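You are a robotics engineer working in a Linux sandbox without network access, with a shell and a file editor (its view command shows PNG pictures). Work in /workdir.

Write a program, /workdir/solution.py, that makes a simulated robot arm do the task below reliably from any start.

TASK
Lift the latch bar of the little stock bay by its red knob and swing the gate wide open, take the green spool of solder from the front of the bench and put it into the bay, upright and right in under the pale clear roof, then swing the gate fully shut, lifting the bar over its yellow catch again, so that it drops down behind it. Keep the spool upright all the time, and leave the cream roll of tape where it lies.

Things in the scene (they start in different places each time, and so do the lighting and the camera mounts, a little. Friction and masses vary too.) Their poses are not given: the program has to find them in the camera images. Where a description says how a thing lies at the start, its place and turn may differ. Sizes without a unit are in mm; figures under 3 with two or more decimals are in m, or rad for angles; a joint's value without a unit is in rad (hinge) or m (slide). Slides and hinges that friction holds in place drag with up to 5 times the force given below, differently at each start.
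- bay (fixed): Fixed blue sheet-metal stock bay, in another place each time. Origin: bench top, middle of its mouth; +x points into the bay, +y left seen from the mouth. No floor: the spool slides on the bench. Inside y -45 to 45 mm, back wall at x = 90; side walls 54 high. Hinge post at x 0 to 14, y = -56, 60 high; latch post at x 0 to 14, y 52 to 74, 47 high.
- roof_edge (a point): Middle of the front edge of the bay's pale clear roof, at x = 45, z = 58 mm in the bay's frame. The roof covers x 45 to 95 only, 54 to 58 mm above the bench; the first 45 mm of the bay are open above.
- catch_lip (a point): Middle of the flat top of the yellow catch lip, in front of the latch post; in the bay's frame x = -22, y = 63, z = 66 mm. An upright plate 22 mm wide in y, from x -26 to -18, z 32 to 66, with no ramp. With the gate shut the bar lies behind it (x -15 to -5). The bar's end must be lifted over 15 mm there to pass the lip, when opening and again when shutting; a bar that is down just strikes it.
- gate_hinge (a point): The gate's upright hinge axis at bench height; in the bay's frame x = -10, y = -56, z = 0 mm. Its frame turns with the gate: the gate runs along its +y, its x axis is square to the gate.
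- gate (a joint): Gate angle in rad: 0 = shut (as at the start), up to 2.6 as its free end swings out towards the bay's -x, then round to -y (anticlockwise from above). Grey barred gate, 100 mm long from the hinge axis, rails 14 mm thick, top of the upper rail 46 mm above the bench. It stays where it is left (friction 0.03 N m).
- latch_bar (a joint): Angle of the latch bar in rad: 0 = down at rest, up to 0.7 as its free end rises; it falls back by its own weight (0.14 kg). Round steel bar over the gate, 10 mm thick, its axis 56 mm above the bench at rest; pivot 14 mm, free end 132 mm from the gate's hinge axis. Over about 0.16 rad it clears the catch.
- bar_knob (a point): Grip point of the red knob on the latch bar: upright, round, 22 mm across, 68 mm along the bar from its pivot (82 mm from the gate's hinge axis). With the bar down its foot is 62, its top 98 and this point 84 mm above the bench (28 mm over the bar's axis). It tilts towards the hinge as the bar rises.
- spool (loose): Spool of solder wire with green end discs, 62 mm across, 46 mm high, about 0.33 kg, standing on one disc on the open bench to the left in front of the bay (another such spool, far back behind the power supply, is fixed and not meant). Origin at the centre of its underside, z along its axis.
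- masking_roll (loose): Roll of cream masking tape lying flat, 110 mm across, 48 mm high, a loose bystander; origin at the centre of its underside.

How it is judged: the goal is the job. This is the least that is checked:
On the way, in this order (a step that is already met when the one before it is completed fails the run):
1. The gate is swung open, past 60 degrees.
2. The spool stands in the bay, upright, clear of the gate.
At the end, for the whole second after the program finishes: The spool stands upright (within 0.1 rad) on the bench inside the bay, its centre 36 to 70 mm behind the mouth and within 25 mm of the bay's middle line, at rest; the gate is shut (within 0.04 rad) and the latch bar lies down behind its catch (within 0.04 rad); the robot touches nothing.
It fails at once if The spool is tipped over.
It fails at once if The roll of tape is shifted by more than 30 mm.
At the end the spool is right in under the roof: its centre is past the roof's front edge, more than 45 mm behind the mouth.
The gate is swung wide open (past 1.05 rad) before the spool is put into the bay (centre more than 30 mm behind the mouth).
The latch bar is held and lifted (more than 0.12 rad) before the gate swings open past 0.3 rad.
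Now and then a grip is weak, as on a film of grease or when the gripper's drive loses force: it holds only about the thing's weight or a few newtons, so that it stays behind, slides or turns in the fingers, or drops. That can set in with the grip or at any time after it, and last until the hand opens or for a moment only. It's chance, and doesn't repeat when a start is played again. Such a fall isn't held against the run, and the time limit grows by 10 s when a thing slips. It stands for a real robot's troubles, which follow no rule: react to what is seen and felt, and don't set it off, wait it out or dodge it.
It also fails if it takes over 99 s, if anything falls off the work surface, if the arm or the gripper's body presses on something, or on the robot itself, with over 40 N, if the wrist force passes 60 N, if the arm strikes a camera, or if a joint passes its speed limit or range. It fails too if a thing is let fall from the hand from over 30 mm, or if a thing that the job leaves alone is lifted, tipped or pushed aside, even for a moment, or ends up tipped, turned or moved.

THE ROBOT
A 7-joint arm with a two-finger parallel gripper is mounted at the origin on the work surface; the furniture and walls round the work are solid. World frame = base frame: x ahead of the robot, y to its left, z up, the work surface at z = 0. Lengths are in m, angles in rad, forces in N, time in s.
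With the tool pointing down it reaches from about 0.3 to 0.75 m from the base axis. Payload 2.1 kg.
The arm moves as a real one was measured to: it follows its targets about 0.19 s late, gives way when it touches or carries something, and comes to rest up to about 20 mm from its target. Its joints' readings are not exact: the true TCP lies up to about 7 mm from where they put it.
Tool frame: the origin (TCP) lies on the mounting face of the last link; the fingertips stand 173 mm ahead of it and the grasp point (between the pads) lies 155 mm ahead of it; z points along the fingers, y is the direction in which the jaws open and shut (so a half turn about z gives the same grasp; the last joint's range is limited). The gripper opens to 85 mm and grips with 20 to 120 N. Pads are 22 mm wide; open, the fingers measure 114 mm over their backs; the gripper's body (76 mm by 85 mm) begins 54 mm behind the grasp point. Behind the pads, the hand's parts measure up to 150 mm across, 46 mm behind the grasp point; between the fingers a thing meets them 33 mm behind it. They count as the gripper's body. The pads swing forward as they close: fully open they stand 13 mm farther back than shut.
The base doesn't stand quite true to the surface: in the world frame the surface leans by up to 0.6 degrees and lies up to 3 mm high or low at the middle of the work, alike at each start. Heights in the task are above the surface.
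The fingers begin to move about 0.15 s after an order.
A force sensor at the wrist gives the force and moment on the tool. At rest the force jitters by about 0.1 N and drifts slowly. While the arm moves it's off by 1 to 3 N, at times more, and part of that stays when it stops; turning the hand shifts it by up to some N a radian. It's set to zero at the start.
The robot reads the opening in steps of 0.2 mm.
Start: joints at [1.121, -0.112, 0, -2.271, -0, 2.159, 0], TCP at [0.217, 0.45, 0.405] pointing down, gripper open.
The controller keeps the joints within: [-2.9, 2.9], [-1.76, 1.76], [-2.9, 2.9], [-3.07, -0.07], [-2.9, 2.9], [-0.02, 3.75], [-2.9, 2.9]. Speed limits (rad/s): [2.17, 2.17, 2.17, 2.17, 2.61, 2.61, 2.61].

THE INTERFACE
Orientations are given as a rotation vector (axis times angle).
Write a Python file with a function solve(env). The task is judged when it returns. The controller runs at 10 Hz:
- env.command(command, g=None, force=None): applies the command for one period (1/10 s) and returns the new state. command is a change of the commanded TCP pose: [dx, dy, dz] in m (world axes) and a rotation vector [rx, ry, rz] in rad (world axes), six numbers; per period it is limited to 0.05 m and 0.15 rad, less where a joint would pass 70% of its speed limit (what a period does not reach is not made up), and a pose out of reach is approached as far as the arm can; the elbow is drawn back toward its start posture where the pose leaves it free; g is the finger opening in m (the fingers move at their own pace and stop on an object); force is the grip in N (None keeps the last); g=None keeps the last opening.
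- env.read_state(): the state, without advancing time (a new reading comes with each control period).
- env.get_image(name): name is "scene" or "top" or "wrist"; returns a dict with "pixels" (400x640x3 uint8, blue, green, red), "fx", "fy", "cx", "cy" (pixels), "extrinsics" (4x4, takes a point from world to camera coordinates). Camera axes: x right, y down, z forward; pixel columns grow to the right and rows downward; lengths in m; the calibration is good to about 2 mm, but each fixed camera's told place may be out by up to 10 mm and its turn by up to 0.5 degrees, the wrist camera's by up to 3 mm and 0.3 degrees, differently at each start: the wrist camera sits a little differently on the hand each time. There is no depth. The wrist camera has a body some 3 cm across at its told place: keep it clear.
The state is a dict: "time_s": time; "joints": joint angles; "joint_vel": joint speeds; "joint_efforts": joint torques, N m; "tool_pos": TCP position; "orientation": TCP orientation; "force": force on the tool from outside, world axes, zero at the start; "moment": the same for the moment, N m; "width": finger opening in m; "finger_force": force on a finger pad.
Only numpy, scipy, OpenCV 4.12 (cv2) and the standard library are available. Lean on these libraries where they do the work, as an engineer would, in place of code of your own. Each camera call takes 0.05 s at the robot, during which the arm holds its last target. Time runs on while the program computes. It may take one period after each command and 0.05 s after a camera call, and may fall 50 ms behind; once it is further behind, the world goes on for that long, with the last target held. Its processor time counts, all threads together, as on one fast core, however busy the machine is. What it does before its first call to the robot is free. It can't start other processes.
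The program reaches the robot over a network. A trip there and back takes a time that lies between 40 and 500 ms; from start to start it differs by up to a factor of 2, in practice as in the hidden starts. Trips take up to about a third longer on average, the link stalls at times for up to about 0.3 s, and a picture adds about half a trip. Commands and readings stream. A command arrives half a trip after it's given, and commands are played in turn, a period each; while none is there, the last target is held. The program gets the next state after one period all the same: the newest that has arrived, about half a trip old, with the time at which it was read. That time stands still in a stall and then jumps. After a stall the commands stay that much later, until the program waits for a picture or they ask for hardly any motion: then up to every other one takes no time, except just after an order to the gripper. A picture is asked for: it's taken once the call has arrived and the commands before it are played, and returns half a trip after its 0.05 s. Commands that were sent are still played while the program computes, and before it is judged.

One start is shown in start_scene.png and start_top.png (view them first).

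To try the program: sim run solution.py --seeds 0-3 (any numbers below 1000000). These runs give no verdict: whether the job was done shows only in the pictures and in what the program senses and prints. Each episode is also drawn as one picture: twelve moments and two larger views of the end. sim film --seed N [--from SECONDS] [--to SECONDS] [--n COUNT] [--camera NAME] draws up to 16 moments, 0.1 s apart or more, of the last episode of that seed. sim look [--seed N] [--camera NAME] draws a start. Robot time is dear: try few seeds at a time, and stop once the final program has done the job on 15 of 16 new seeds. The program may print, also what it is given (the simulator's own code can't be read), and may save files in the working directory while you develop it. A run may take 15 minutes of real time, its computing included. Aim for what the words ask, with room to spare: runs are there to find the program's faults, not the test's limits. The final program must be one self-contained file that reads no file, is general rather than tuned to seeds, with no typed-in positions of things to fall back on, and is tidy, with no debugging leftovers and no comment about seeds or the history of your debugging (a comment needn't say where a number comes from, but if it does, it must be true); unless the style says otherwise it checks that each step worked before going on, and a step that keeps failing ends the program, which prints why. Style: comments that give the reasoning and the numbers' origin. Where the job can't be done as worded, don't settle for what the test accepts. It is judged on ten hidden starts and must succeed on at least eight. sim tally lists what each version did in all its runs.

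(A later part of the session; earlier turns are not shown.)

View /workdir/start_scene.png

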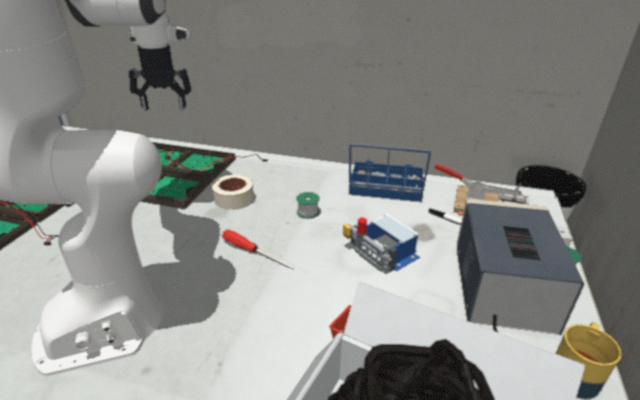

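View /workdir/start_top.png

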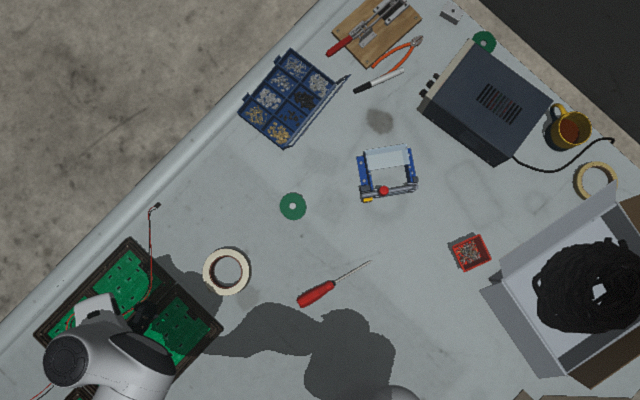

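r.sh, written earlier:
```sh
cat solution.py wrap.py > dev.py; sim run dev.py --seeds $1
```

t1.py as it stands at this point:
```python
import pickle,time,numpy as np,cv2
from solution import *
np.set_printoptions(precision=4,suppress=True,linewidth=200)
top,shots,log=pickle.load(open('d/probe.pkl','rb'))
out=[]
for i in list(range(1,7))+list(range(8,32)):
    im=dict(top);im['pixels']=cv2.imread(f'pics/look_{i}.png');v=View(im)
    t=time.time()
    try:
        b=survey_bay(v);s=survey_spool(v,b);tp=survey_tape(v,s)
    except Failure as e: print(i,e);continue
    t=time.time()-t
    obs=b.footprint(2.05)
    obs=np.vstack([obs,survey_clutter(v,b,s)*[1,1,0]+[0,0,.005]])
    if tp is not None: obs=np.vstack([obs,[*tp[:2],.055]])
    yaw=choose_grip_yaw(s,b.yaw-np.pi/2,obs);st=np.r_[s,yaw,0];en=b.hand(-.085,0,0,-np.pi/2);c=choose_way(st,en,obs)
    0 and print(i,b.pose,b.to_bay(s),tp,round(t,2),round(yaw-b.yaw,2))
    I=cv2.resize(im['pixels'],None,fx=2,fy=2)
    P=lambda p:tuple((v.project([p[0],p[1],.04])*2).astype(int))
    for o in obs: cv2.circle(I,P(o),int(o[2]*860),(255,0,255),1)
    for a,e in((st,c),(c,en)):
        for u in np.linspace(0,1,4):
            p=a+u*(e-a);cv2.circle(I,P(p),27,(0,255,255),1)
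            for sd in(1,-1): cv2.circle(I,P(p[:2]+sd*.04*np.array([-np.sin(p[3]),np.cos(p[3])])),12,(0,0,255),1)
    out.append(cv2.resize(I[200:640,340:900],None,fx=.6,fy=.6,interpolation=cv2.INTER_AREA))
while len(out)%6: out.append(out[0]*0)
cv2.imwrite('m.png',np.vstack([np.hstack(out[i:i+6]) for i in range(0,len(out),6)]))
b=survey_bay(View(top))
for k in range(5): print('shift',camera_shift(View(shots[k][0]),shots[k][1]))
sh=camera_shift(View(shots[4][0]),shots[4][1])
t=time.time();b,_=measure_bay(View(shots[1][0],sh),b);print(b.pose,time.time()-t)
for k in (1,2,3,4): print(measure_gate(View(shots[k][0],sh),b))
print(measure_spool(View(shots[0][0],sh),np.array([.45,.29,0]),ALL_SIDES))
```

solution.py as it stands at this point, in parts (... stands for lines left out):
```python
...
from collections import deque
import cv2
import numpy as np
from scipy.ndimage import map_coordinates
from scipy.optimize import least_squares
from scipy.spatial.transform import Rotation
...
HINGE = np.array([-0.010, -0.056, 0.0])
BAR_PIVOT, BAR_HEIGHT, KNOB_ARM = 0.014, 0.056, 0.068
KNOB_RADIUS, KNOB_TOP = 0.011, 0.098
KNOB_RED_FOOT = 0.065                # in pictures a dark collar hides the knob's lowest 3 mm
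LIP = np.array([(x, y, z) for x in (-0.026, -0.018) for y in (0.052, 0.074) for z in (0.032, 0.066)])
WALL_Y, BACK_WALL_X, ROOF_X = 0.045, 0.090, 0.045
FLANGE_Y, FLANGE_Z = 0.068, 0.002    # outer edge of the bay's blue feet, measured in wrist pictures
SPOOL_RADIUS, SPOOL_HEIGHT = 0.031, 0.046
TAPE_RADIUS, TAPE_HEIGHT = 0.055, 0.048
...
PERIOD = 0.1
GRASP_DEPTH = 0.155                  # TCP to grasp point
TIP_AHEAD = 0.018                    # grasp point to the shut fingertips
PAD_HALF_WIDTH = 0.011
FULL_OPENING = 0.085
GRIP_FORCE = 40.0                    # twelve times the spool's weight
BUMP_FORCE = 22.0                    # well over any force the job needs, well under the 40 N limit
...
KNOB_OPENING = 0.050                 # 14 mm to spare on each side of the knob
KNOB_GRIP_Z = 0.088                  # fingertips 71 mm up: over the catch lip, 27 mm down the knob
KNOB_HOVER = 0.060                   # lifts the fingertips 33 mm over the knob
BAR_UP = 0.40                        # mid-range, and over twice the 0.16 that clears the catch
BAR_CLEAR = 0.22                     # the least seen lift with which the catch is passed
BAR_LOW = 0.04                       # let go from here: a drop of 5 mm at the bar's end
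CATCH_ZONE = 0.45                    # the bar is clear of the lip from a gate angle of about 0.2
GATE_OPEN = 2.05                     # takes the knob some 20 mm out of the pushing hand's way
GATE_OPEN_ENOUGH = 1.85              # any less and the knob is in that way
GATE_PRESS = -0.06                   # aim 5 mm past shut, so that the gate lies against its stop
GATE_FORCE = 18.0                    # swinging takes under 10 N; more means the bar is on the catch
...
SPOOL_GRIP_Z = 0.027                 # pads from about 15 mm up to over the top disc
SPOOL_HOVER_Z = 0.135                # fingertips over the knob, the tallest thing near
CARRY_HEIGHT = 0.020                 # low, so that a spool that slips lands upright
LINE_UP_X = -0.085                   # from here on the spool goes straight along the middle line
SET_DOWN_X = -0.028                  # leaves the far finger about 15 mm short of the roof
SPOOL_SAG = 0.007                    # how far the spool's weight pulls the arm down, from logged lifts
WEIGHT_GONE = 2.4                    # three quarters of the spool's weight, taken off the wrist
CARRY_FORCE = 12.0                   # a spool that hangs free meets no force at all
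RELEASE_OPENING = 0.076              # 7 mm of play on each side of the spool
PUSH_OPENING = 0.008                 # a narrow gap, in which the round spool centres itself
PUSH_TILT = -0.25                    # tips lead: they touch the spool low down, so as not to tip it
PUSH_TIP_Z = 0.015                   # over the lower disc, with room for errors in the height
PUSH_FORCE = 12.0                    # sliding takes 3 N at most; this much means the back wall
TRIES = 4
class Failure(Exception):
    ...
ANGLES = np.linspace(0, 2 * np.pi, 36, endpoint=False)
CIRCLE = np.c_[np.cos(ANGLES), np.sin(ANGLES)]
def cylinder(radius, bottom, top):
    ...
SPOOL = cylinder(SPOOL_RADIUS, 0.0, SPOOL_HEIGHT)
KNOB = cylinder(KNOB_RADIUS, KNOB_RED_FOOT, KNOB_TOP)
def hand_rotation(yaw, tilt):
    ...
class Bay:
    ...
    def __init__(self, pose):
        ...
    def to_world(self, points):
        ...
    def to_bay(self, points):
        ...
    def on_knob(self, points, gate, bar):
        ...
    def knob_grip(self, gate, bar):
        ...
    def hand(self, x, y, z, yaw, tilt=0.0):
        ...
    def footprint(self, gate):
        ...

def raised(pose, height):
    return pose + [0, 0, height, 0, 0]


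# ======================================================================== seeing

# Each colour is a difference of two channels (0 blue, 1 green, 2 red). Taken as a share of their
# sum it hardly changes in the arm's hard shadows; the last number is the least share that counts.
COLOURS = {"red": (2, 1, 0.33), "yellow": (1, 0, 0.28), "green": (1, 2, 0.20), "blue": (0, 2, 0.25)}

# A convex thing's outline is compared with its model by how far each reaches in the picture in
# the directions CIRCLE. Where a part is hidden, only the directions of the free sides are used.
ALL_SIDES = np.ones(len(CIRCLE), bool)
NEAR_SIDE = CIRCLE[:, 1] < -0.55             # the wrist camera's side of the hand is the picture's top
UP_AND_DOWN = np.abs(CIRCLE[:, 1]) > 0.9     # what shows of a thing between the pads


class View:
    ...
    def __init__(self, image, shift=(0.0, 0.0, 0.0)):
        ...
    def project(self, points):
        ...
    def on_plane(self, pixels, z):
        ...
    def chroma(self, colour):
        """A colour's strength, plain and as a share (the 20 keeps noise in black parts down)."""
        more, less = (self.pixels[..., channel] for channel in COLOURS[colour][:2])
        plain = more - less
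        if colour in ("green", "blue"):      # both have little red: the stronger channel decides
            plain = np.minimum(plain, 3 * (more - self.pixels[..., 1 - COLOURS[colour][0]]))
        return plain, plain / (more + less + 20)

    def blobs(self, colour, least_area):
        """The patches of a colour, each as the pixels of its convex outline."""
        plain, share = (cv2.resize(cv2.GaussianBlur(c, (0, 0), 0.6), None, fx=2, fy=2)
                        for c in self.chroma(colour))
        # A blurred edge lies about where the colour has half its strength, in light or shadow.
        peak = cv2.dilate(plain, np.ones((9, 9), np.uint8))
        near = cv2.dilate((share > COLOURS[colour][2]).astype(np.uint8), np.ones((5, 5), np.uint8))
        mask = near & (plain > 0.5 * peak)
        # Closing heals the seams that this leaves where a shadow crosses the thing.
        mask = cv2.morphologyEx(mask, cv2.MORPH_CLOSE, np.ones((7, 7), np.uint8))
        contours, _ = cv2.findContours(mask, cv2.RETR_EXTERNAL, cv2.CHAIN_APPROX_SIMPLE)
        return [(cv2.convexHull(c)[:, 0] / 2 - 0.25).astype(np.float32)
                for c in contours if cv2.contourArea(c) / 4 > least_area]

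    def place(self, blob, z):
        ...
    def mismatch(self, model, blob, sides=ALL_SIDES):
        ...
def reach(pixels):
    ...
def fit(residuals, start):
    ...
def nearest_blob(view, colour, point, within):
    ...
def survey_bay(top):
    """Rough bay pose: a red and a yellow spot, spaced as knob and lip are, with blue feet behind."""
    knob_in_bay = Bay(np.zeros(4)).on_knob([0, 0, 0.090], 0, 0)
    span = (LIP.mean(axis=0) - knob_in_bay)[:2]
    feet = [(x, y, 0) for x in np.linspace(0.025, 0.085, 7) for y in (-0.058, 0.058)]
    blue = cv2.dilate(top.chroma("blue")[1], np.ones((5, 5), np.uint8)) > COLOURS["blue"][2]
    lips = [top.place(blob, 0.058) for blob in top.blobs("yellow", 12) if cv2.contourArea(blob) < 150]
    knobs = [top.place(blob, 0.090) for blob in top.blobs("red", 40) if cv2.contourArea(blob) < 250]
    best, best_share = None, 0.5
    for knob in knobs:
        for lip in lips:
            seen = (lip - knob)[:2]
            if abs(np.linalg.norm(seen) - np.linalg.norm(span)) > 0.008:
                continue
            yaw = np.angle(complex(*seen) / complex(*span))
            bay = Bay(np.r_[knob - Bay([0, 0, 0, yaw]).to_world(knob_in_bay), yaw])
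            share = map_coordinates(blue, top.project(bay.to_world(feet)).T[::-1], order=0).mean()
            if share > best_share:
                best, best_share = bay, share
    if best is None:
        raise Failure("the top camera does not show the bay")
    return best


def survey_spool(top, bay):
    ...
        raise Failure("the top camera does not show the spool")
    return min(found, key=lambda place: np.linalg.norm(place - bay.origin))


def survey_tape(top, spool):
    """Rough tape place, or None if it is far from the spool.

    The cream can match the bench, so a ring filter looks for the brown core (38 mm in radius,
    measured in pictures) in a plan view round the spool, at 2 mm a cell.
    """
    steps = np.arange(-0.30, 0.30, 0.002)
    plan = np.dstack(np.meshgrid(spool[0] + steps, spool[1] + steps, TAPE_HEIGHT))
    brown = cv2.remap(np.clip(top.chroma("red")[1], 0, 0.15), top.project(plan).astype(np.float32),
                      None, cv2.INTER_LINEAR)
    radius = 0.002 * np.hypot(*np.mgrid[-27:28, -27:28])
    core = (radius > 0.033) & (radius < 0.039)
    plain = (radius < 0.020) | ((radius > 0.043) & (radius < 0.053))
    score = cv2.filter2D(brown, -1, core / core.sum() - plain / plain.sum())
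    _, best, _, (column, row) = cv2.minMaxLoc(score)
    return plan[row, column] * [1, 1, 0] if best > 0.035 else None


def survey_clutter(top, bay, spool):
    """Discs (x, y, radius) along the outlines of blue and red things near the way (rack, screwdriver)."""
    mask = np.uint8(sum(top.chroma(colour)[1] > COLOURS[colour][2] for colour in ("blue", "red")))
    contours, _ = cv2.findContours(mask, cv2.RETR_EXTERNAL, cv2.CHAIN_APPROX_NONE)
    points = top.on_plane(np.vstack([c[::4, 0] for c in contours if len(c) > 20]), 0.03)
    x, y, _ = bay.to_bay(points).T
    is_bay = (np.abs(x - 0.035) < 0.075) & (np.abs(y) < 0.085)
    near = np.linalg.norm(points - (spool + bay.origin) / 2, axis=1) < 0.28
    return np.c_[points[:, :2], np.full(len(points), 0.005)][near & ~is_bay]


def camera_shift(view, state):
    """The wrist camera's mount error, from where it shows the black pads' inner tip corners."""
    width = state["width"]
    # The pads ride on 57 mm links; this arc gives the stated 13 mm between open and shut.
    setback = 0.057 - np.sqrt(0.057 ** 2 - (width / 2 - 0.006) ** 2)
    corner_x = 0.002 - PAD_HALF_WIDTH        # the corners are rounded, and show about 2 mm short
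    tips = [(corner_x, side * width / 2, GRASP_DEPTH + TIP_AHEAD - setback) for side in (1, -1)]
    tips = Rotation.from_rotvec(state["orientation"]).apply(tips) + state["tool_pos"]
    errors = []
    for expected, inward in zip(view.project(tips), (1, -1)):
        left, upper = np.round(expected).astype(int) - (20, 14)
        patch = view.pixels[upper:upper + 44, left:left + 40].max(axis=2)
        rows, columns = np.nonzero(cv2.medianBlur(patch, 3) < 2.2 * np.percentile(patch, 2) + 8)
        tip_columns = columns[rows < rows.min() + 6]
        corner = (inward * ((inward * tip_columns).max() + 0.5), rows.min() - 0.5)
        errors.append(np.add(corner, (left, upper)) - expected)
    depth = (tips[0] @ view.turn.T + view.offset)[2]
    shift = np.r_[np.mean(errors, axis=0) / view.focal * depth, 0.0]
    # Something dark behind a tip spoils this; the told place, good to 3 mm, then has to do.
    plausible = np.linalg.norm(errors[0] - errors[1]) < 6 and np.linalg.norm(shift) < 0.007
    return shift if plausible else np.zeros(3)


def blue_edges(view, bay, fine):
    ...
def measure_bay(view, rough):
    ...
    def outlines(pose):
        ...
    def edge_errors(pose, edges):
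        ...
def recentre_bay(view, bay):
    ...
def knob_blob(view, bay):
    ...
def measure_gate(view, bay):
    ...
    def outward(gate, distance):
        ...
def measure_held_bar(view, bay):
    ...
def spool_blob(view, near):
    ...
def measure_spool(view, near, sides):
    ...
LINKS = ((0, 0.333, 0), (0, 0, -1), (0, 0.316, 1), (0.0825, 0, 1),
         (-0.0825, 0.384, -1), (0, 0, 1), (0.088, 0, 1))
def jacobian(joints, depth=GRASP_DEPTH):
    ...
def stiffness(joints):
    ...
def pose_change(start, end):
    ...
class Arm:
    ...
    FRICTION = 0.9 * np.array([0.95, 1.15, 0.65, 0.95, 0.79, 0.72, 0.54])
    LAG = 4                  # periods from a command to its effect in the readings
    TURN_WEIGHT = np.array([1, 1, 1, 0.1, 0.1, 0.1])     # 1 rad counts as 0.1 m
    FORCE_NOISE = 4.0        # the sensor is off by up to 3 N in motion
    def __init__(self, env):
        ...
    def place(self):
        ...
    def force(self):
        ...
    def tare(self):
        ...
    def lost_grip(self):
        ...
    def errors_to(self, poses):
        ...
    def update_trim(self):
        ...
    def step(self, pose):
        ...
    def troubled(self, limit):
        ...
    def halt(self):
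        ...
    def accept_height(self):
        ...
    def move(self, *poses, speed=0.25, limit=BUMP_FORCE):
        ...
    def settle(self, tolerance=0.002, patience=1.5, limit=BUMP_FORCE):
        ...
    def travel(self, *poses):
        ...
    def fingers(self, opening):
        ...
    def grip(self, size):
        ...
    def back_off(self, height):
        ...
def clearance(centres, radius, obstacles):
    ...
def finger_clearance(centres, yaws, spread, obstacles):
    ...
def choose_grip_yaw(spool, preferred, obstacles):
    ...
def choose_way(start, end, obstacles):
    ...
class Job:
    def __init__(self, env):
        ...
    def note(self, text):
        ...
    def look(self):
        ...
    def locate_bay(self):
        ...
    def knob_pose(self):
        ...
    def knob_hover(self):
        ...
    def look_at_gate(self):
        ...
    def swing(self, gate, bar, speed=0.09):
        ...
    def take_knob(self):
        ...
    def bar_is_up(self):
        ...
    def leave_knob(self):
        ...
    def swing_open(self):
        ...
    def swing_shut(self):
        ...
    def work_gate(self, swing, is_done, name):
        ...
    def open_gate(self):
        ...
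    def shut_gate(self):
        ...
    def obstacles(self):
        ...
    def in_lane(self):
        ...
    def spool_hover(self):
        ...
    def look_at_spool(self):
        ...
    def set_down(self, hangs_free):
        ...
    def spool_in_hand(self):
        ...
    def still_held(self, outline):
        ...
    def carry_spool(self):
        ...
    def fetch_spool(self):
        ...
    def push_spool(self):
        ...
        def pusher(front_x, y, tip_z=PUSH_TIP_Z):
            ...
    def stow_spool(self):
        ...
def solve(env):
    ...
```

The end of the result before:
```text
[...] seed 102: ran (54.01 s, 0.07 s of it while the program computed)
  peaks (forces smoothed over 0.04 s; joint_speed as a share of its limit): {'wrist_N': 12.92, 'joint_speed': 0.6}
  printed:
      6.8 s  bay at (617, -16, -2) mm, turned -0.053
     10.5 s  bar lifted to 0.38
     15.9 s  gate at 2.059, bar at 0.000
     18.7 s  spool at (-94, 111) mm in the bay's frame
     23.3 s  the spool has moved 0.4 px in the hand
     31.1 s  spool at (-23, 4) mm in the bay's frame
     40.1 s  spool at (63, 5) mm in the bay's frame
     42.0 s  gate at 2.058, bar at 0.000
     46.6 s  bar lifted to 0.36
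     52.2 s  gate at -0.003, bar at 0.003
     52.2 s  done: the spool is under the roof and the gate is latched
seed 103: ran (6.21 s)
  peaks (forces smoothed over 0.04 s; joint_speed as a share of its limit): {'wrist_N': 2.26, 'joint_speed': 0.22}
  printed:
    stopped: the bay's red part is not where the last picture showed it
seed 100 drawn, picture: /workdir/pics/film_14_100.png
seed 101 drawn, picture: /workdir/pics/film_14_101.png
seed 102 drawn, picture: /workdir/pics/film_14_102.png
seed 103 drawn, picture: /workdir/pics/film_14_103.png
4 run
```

```bash
cd /workdir; sim look --seed 103 --camera top
```

View /workdir/pics/film_14_103.png

```text
picture: /workdir/pics/look_32.png
```

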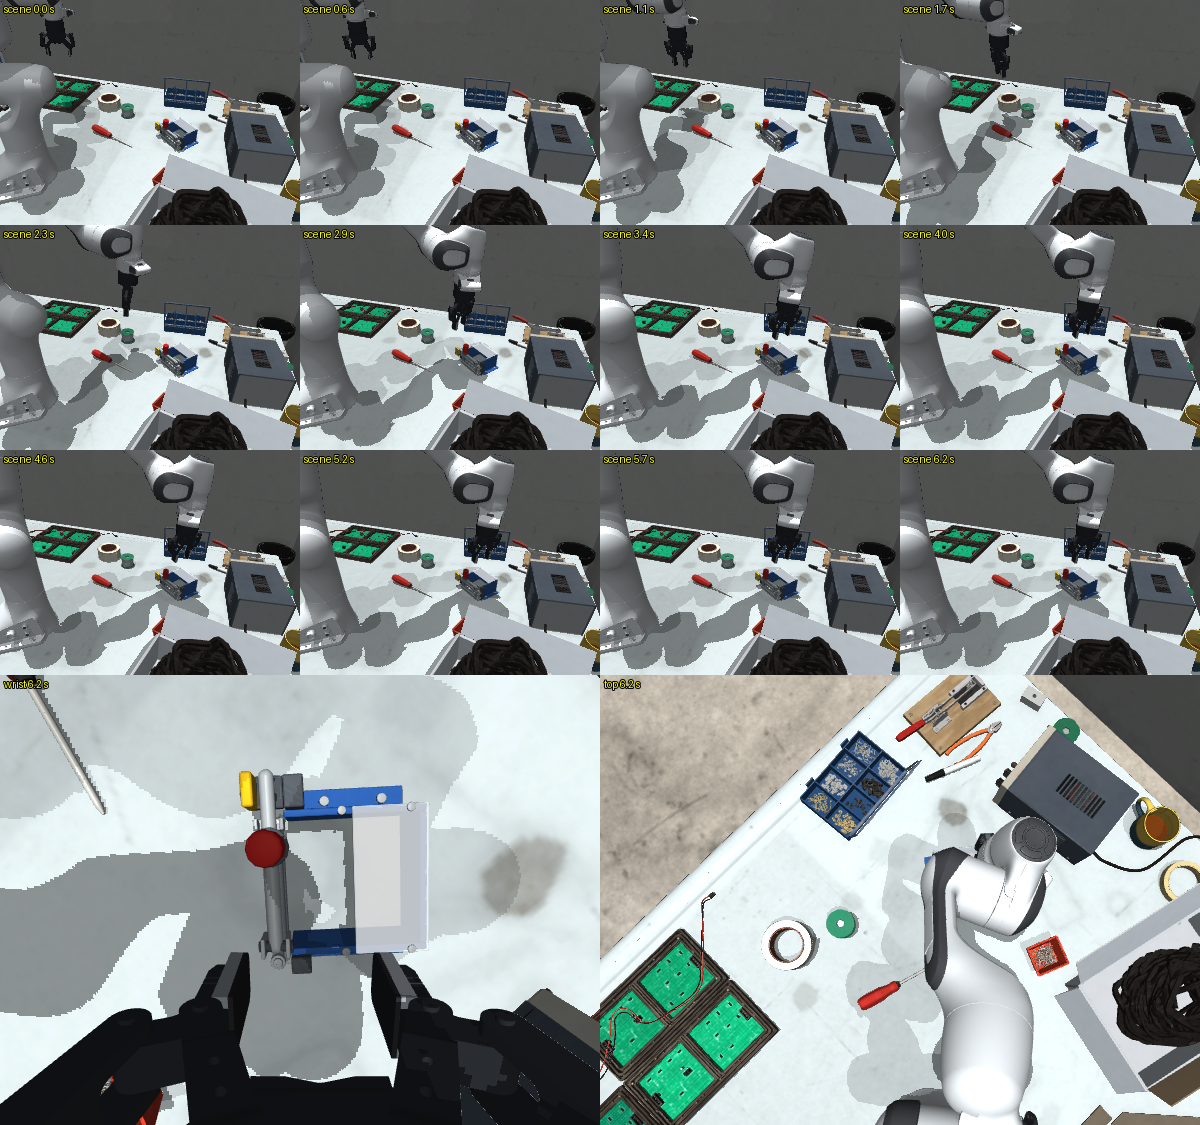

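```bash
cd /workdir; mkdir -p old; mv d/run_* old/; sh r.sh 103; python3 - <<'E'
import pickle,glob,numpy as np
from solution import *
o=[]
for f in glob.glob('d/run_*')+glob.glob('old/run_*'):
    log=pickle.load(open(f,'rb'));im=log['img'][1][1];v=View(im);o.append(im['pixels'])
    b=survey_bay(View(log['img'][0][1]))
    for c,P in(('red',b.on_knob([0,0,.098],0,0)),('yellow',b.to_world([-.022,.063,.066]))):
        x,y=v.project(P).astype(int);pl,sh=v.chroma(c);w=(slice(max(y-40,0),y+40),slice(x-40,x+40));m=sh[w]>.12
        print(f,c,np.percentile(sh[w][m],[25,50,75]).round(2),np.median(v.pixels[w][m],0),len(v.blobs(c,30)))
    print('black',np.percentile(v.pixels,3,axis=(0,1)))
cv2.imwrite('m.png',np.hstack(o))
E
```

View /workdir/m.png

```text
seed 103: ran (6.21 s)
  peaks (forces smoothed over 0.04 s; joint_speed as a share of its limit): {'wrist_N': 2.26, 'joint_speed': 0.22}
  printed:
    stopped: the bay's red part is not where the last picture showed it
    d/run_14262.pkl
seed 103 drawn, picture: /workdir/pics/film_15_103.png
1 run
d/run_14262.pkl red [0.27 0.29 0.3 ] [ 59.  60. 118.] 2
d/run_14262.pkl yellow [0.32 0.41 0.45] [ 75. 190. 224.] 1
black [17. 15. 14.]
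old/run_44189.pkl red [0.54 0.57 0.6 ] [ 29.  33. 147.] 3
old/run_44189.pkl yellow [0.48 0.59 0.62] [ 20. 105. 129.] 1
black [14. 12. 11.]
old/run_76108.pkl red [0.52 0.53 0.54] [ 54.  58. 213.] 3
old/run_76108.pkl yellow [0.3  0.49 0.52] [ 48. 161. 196.] 1
black [21. 20. 19.]
```

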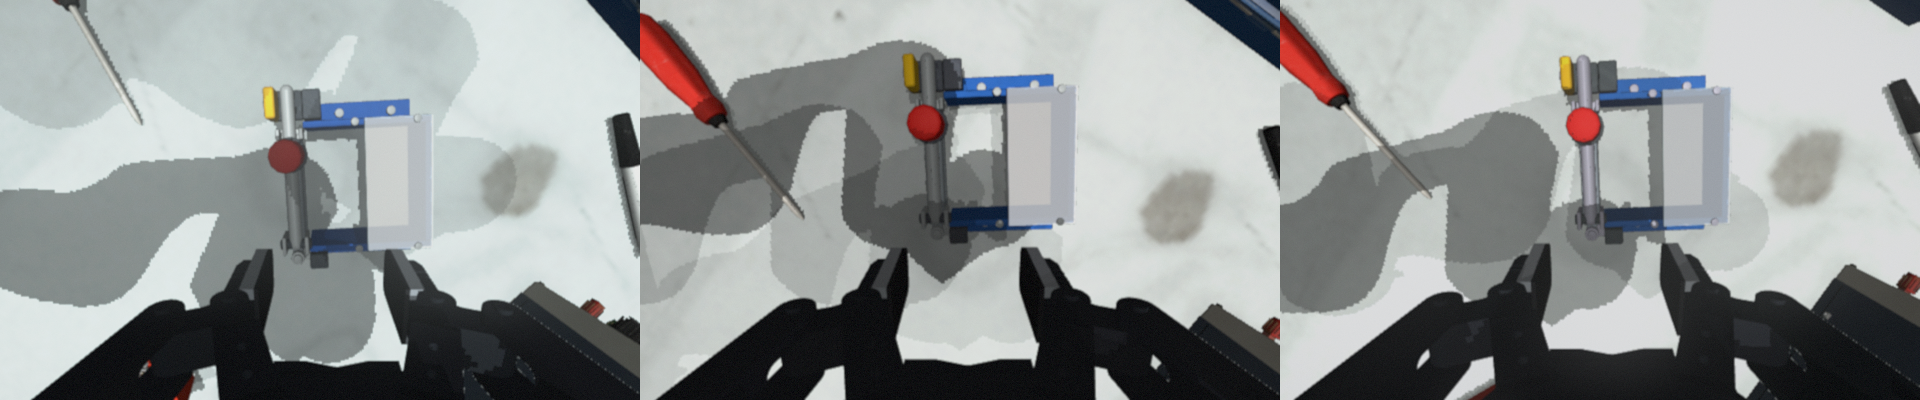

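```bash
cd /workdir; python3 - <<'E'
s=open('solution.py').read()
def rep(a,b):
    global s
    assert s.count(a)==1,(s.count(a),a); s=s.replace(a,b)
rep('''    corner_x = 0.002 - PAD_HALF_WIDTH        # the corners are rounded, and show about 2 mm short
    tips = [(corner_x, side''','''    tips = [(-PAD_HALF_WIDTH, side''')
rep("np.linalg.norm(shift) < 0.007","np.linalg.norm(shift) < 0.009")
rep("- (20, 14)","- (20, 10)")
a=s.index("# Each colour is a difference");b=s.index("# A convex thing's outline")
s=s[:a]+'''# A colour's strength is a difference of channels, cut down where the hue is a neighbouring one.
COLOURS = {
    "red": lambda b, g, r: r - g - np.maximum(g - b, 0),
    "yellow": lambda b, g, r: np.minimum(r, g) - b,
    "green": lambda b, g, r: np.minimum(g - r, 3 * (g - b)),
    "blue": lambda b, g, r: np.minimum(b - r, 3 * (b - g)),
}
# Taken as a share of the brightness it hardly changes in the arm's hard shadows. Glare can halve
# the share of the painted things (0.3 to 0.6 in pictures); the grey bench stays under about 0.06.
LEAST_SHARE = 0.12

'''+s[b:]
a=s.index("        more, less = (self.pixels");b=s.index("    def blobs(")
s=s[:a]+'''        blue, green, red = cv2.split(self.pixels)
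        plain = COLOURS[colour](blue, green, red)
        return plain, plain / (np.maximum(np.maximum(blue, green), red)
                               + np.minimum(np.minimum(blue, green), red) + 20)

'''+s[b:]
s=s.replace('COLOURS[colour][2]','LEAST_SHARE').replace('COLOURS["blue"][2]','LEAST_SHARE')
rep('mask = np.uint8(sum(top.chroma(colour)[1] > LEAST_SHARE for','mask = np.uint8(sum(top.chroma(colour)[1] > 2 * LEAST_SHARE for')
open('solution.py','w').write(s)
E
cat > st.py <<'E'
import pickle,glob,numpy as np
from solution import *
np.set_printoptions(precision=1,suppress=True,linewidth=200)
rng=np.random.default_rng(0)
def mods(im):
    p=im['pixels'].astype(float)
    for n,q in(('id',p),('haze',p*.75+55),('dim',p*.5+rng.normal(0,1.5,p.shape)),('warm',p*[.92,1,1.06]),('cool',p*[1.07,1,.93]),('bright',p*1.3)):
        yield n,dict(im,pixels=np.clip(q,0,255).astype(np.uint8))
top=pickle.load(open('d/probe.pkl','rb'))[0]
for i in list(range(1,7))+list(range(8,33)):
    ref=None
    for n,im in mods(dict(top,pixels=cv2.imread(f'pics/look_{i}.png'))):
        try:
            v=View(im);b=survey_bay(v);s=survey_spool(v,b);t=survey_tape(v,s);c=survey_clutter(v,b,s)
            r=np.r_[b.pose[:2],b.yaw*.1,s[:2],t[:2] if t is not None else [9,9]]*1e3
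            if ref is None: ref=r
            if abs(r-ref).max()>6 or t is None or (len(c) and clearance(s[:2],.031,c)<.01): print('top',i,n,r-ref,t,clearance(s[:2],.031,c))
        except Failure as e: print('top',i,n,e)
for f in glob.glob('d/run_*')+glob.glob('old/run_*'):
    log=pickle.load(open(f,'rb'));I=log['img'];rough=survey_bay(View(I[0][1]));res={}
    for n,im in mods(I[1][1]):
        try:
            sh=camera_shift(View(im),I[1][2]);b,e=measure_bay(View(im,sh),rough);print(f,n,sh[:2]*1e3,b.pose*1e3,'%.2f'%e)
        except Failure as e: print(f,n,e)
    if 'bay' not in log: continue
    b=Bay(log['bay']);sh=camera_shift(View(I[1][1]),I[1][2])
    for _,im0,st in I[2:]:
        out=[];p=st['tool_pos']
        for n,im in mods(im0):
            v=View(im,sh)
            try:
                if st['width']>.08: s,e=measure_spool(v,np.r_[p[:2],b.origin[2]],NEAR_SIDE if abs(b.to_bay(p)[1])<.03 else ALL_SIDES);out.append(np.r_[b.to_bay(s)[:2]*1e3,e])
                elif st['width']>.055: out.append(reach(spool_blob(v,p*[1,1,0])))
                elif st['width']>.04: out.append(np.array(measure_gate(v,b)[:2])*100)
                else: out.append([measure_held_bar(v,b)*100])
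            except Failure as e: print(n,e)
        out=np.array(out);print('  %.1f w%.0f'%(st['time_s'],st['width']*1e3),out[0][:3],abs(out-out[0]).max(1))
E
python3 st.py; sed -i 's/survey_clutter(v,b,s)\*\[1,1,0\]+\[0,0,.005\]/survey_clutter(v,b,s)/' t1.py; python3 t1.py >/dev/null
```

View /workdir/m.png

```text
Traceback (most recent call last):
  File "/workdir/st.py", line 17, in <module>
    if abs(r-ref).max()>6 or t is None or (len(c) and clearance(s[:2],.031,c)<.01): print('top',i,n,r-ref,t,clearance(s[:2],.031,c))
                                                                                                            ~~~~~~~~~^^^^^^^^^^^^^^
  File "/workdir/solution.py", line 642, in clearance
    return (distances - obstacles[:, 2]).min(axis=-1) - radius
           ~~~~~~~~~~~~~~~~~~~~~~~~~~~~~~~~~^^^^^^^^^
ValueError: zero-size array to reduction operation minimum which has no identity
```

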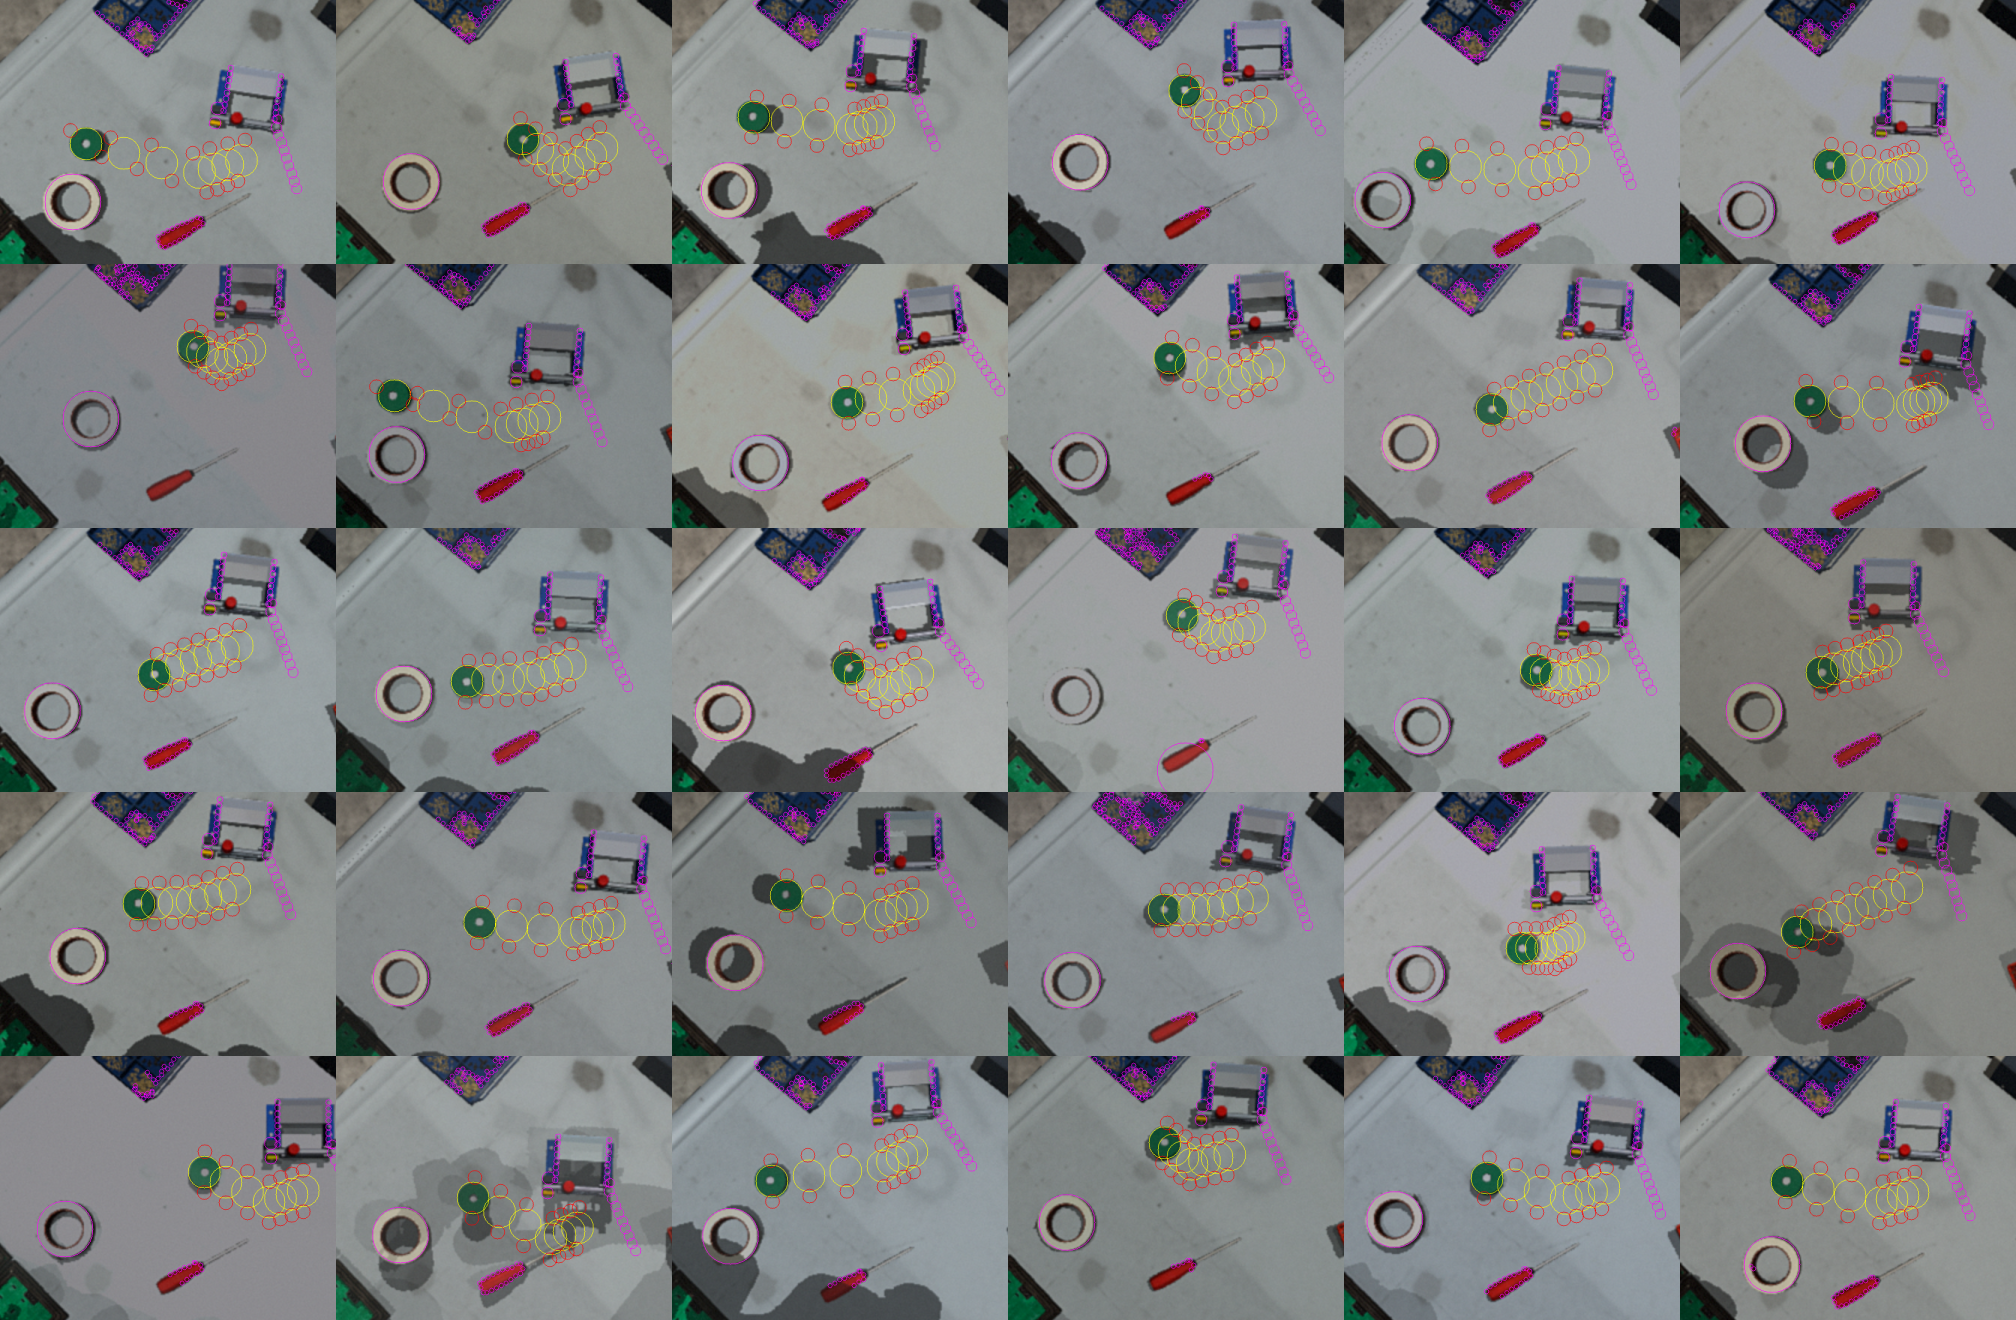

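```bash
cd /workdir; python3 - <<'E'
s=open('solution.py').read()
a=s.index("    The cream can match the bench");b=s.index("def survey_clutter(")
s=s[:a]+'''    The cream can match the bench, but its dark core (38 mm in radius, measured in pictures) always
    shows. So a plan view, at 2 mm a cell, is searched for a circle of edges from dark out to light.
    """
    steps = np.arange(-0.30, 0.30, 0.002)
    plan = np.dstack(np.meshgrid(spool[0] + steps, spool[1] + steps, TAPE_HEIGHT))
    light = cv2.remap(np.log(top.pixels[..., 1] + 10), top.project(plan).astype(np.float32), None,
                      cv2.INTER_LINEAR, borderMode=cv2.BORDER_REPLICATE)
    slopes = np.array(np.gradient(light))
    slopes /= np.hypot(*slopes) + 0.04       # strong and faint edges count alike, noise does not
    cells = np.mgrid[-21:22, -21:22]
    radius = np.hypot(*cells)
    ring = np.abs(0.002 * radius - 0.038) < 0.0015
    outward = cells * ring / (ring.sum() * np.maximum(radius, 1))
    score = sum(cv2.filter2D(slope, -1, kernel) for slope, kernel in zip(slopes, outward))
    _, best, _, (column, row) = cv2.minMaxLoc(score)
    return plan[row, column] * [1, 1, 0] if best > 0.45 else None    # a perfect circle scores 1


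'''+s[b:]
open('solution.py','w').write(s)
d=s.replace("    return plan[row, column] * [1, 1, 0] if","    cv2.circle(score,(column,row),25,0,-1);SC.append((best,score.max()))\n    return plan[row, column] * [1, 1, 0] if")+"\nSC=[]\n"
open('dbg.py','w').write(d)
t=open('st.py').read().replace("from solution","from dbg").replace(",t,clearance(s[:2],.031,c))",",t,SC[-1])").replace("for f in glob","print(np.percentile(SC,[0,5,50,95,100],axis=0).T*100)\nfor f in glob")
open('st.py','w').write(t)
E
python3 st.py
```

```text
top 10 warm [ 1.7  0.9  7.1 -0.   0.1 -0.   0.1] [0.3 0.3 0. ] (0.8923699855804443, np.float32(0.3986014))
top 25 warm [ 2.8  0.9 10.6  0.2 -0.3  0.2  1.7] [0.4 0.3 0. ] (0.9027687311172485, np.float32(0.37801212))
[[55.  80.4 88.6 90.9 91.6]
 [28.6 34.  41.8 50.7 59.7]]
d/run_14262.pkl id [0. 0.] [504.7 -79.1  -0.2 106.3] 0.37
d/run_14262.pkl haze [0. 0.] [504.4 -79.1  -0.3 105.8] 0.34
d/run_14262.pkl dim [0. 0.] [504.8 -79.2  -0.1 107.8] 0.41
d/run_14262.pkl warm [0. 0.] [505.4 -79.3   0.3 109.5] 0.26
d/run_14262.pkl cool [0. 0.] [504.7 -79.1  -0.1 107.9] 0.43
d/run_14262.pkl bright [0. 0.] [504.7 -79.1  -0.2 106.4] 0.34
old/run_44189.pkl id [-0.4  3.9] [493.6   7.2  -1.1 -71.1] 0.27
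old/run_44189.pkl haze [0. 0.] [492.8   3.4  -0.4 -71.2] 0.27
old/run_44189.pkl dim [-0.4  3.7] [493.6   6.9  -0.7 -71. ] 0.27
old/run_44189.pkl warm [-0.1  3.9] [493.5   7.1  -0.4 -69.3] 0.22
old/run_44189.pkl cool [-0.4  3.9] [493.5   7.2  -1.2 -71.6] 0.26
old/run_44189.pkl bright [-0.1  3.9] [493.3   7.2  -1.2 -71.4] 0.26
  5.8 w50 [-0.1 -3.8] [0.  0.  0.1 0.1 0.  0. ]
  10.0 w25 [-1.6] [0.  0.  0.  0.  0.1 0. ]
  12.9 w50 [-0.  -3.7] [0. 0. 0. 0. 0. 0.]
  16.6 w21 [35.7] [0.  0.  0.1 0.  0.  0. ]
  21.7 w50 [204.9   0. ] [0. 0. 0. 0. 0. 0.]
  24.7 w85 [-61.2 299.3   0.2] [0.  0.1 0.1 0.  0.  0. ]
  27.8 w61 [413.2 459.9 494.3] [0.  0.1 0.4 0.3 0.4 0.1]
  29.7 w65 [403.2 445.2 474.7] [0.  0.5 0.5 0.5 0.6 0.1]
  34.5 w85 [-61.7 299.5   0.2] [0.  0.1 0.1 0.  0.  0. ]
  38.1 w61 [412.8 458.6 492. ] [0.  0.4 0.5 0.5 0.7 0.1]
  40.1 w61 [400.2 442.5 472.9] [0.  1.  0.5 0.5 0.5 0.1]
  45.5 w85 [-61.6 298.2   0.2] [0.  0.  0.1 0.1 0.1 0. ]
  48.8 w61 [412.8 458.9 493.1] [0.  0.5 0.5 0.5 0.8 0.1]
  49.9 w61 [412.8 458.9 492.9] [0.  0.2 0.5 0.4 0.6 0.2]
  58.9 w85 [-27.2   2.5   0.2] [0.  0.1 0.1 0.1 0.2 0. ]
  69.4 w85 [58.4  6.6  0.2] [0.  0.2 0.1 0.2 0.3 0. ]
  71.0 w50 [204.7   0. ] [0. 0. 0. 0. 0. 0.]
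  75.6 w21 [33.1] [0.  0.  0.1 0.1 0.1 0. ]
  80.9 w50 [-0.2 -3.5] [0. 0. 0. 0. 0. 0.]
old/run_76108.pkl id [0.3 0.1] [ 512.9  -25.3   -3.8 -113.5] 0.23
old/run_76108.pkl haze [0. 0.] [ 512.9  -25.1   -3.3 -118.5] 0.25
old/run_76108.pkl dim [0.3 0.1] [ 512.9  -25.2   -3.8 -114.5] 0.21
old/run_76108.pkl warm [0.3 0.1] [ 513.1  -25.4   -2.9 -110.6] 0.20
old/run_76108.pkl cool [0.3 0.1] [ 512.9  -25.2   -3.8 -114.3] 0.26
old/run_76108.pkl bright [0.3 0.1] [ 512.9  -25.3   -3.8 -114. ] 0.23
  5.7 w50 [1.4 4.9] [0.  0.  0.1 0.  0.1 0. ]
  7.0 w50 [ 0.1 -2.3] [0. 0. 0. 0. 0. 0.]
  10.7 w21 [34.5] [0. 0. 0. 0. 0. 0.]
  15.7 w50 [202.3   0. ] [0. 0. 0. 0. 0. 0.]
  19.2 w85 [-119.   280.     0.2] [0.  0.3 0.  0.  0.  0. ]
  22.9 w61 [416.2 463.  497.3] [0.  1.1 0.5 0.3 0.6 0.1]
  24.1 w61 [416.2 463.  497.3] [0.  0.8 0.3 0.4 0.6 0.3]
  27.0 w65 [396.2 434.8 461.4] [0.  0.8 0.5 0.5 0.8 0.1]
  32.9 w85 [-110.5   59.1    0.2] [0.  0.5 0.  0.  0.1 0. ]
  36.9 w61 [413.8 460.7 495.8] [0.  1.8 0.3 0.5 0.7 0.1]
  38.2 w61 [413.8 460.6 495.6] [0.  1.4 0.4 0.3 0.6 0.1]
  45.9 w85 [-24.9  -0.4   0.1] [0.  0.2 0.1 0.2 0.3 0. ]
  55.8 w85 [61.6  1.   0.1] [0.  0.1 0.1 0.2 0.4 0. ]
  57.5 w50 [202.1   0. ] [0. 0. 0. 0. 0. 0.]
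  62.4 w25 [-4.2] [0. 0. 0. 0. 0. 0.]
  65.1 w50 [44.1  0. ] [0. 0. 0. 0. 0. 0.]
  68.9 w21 [33.3] [0. 0. 0. 0. 0. 0.]
  74.6 w50 [ 0.1 -1.9] [0.  0.  0.1 0.  0.1 0. ]
```

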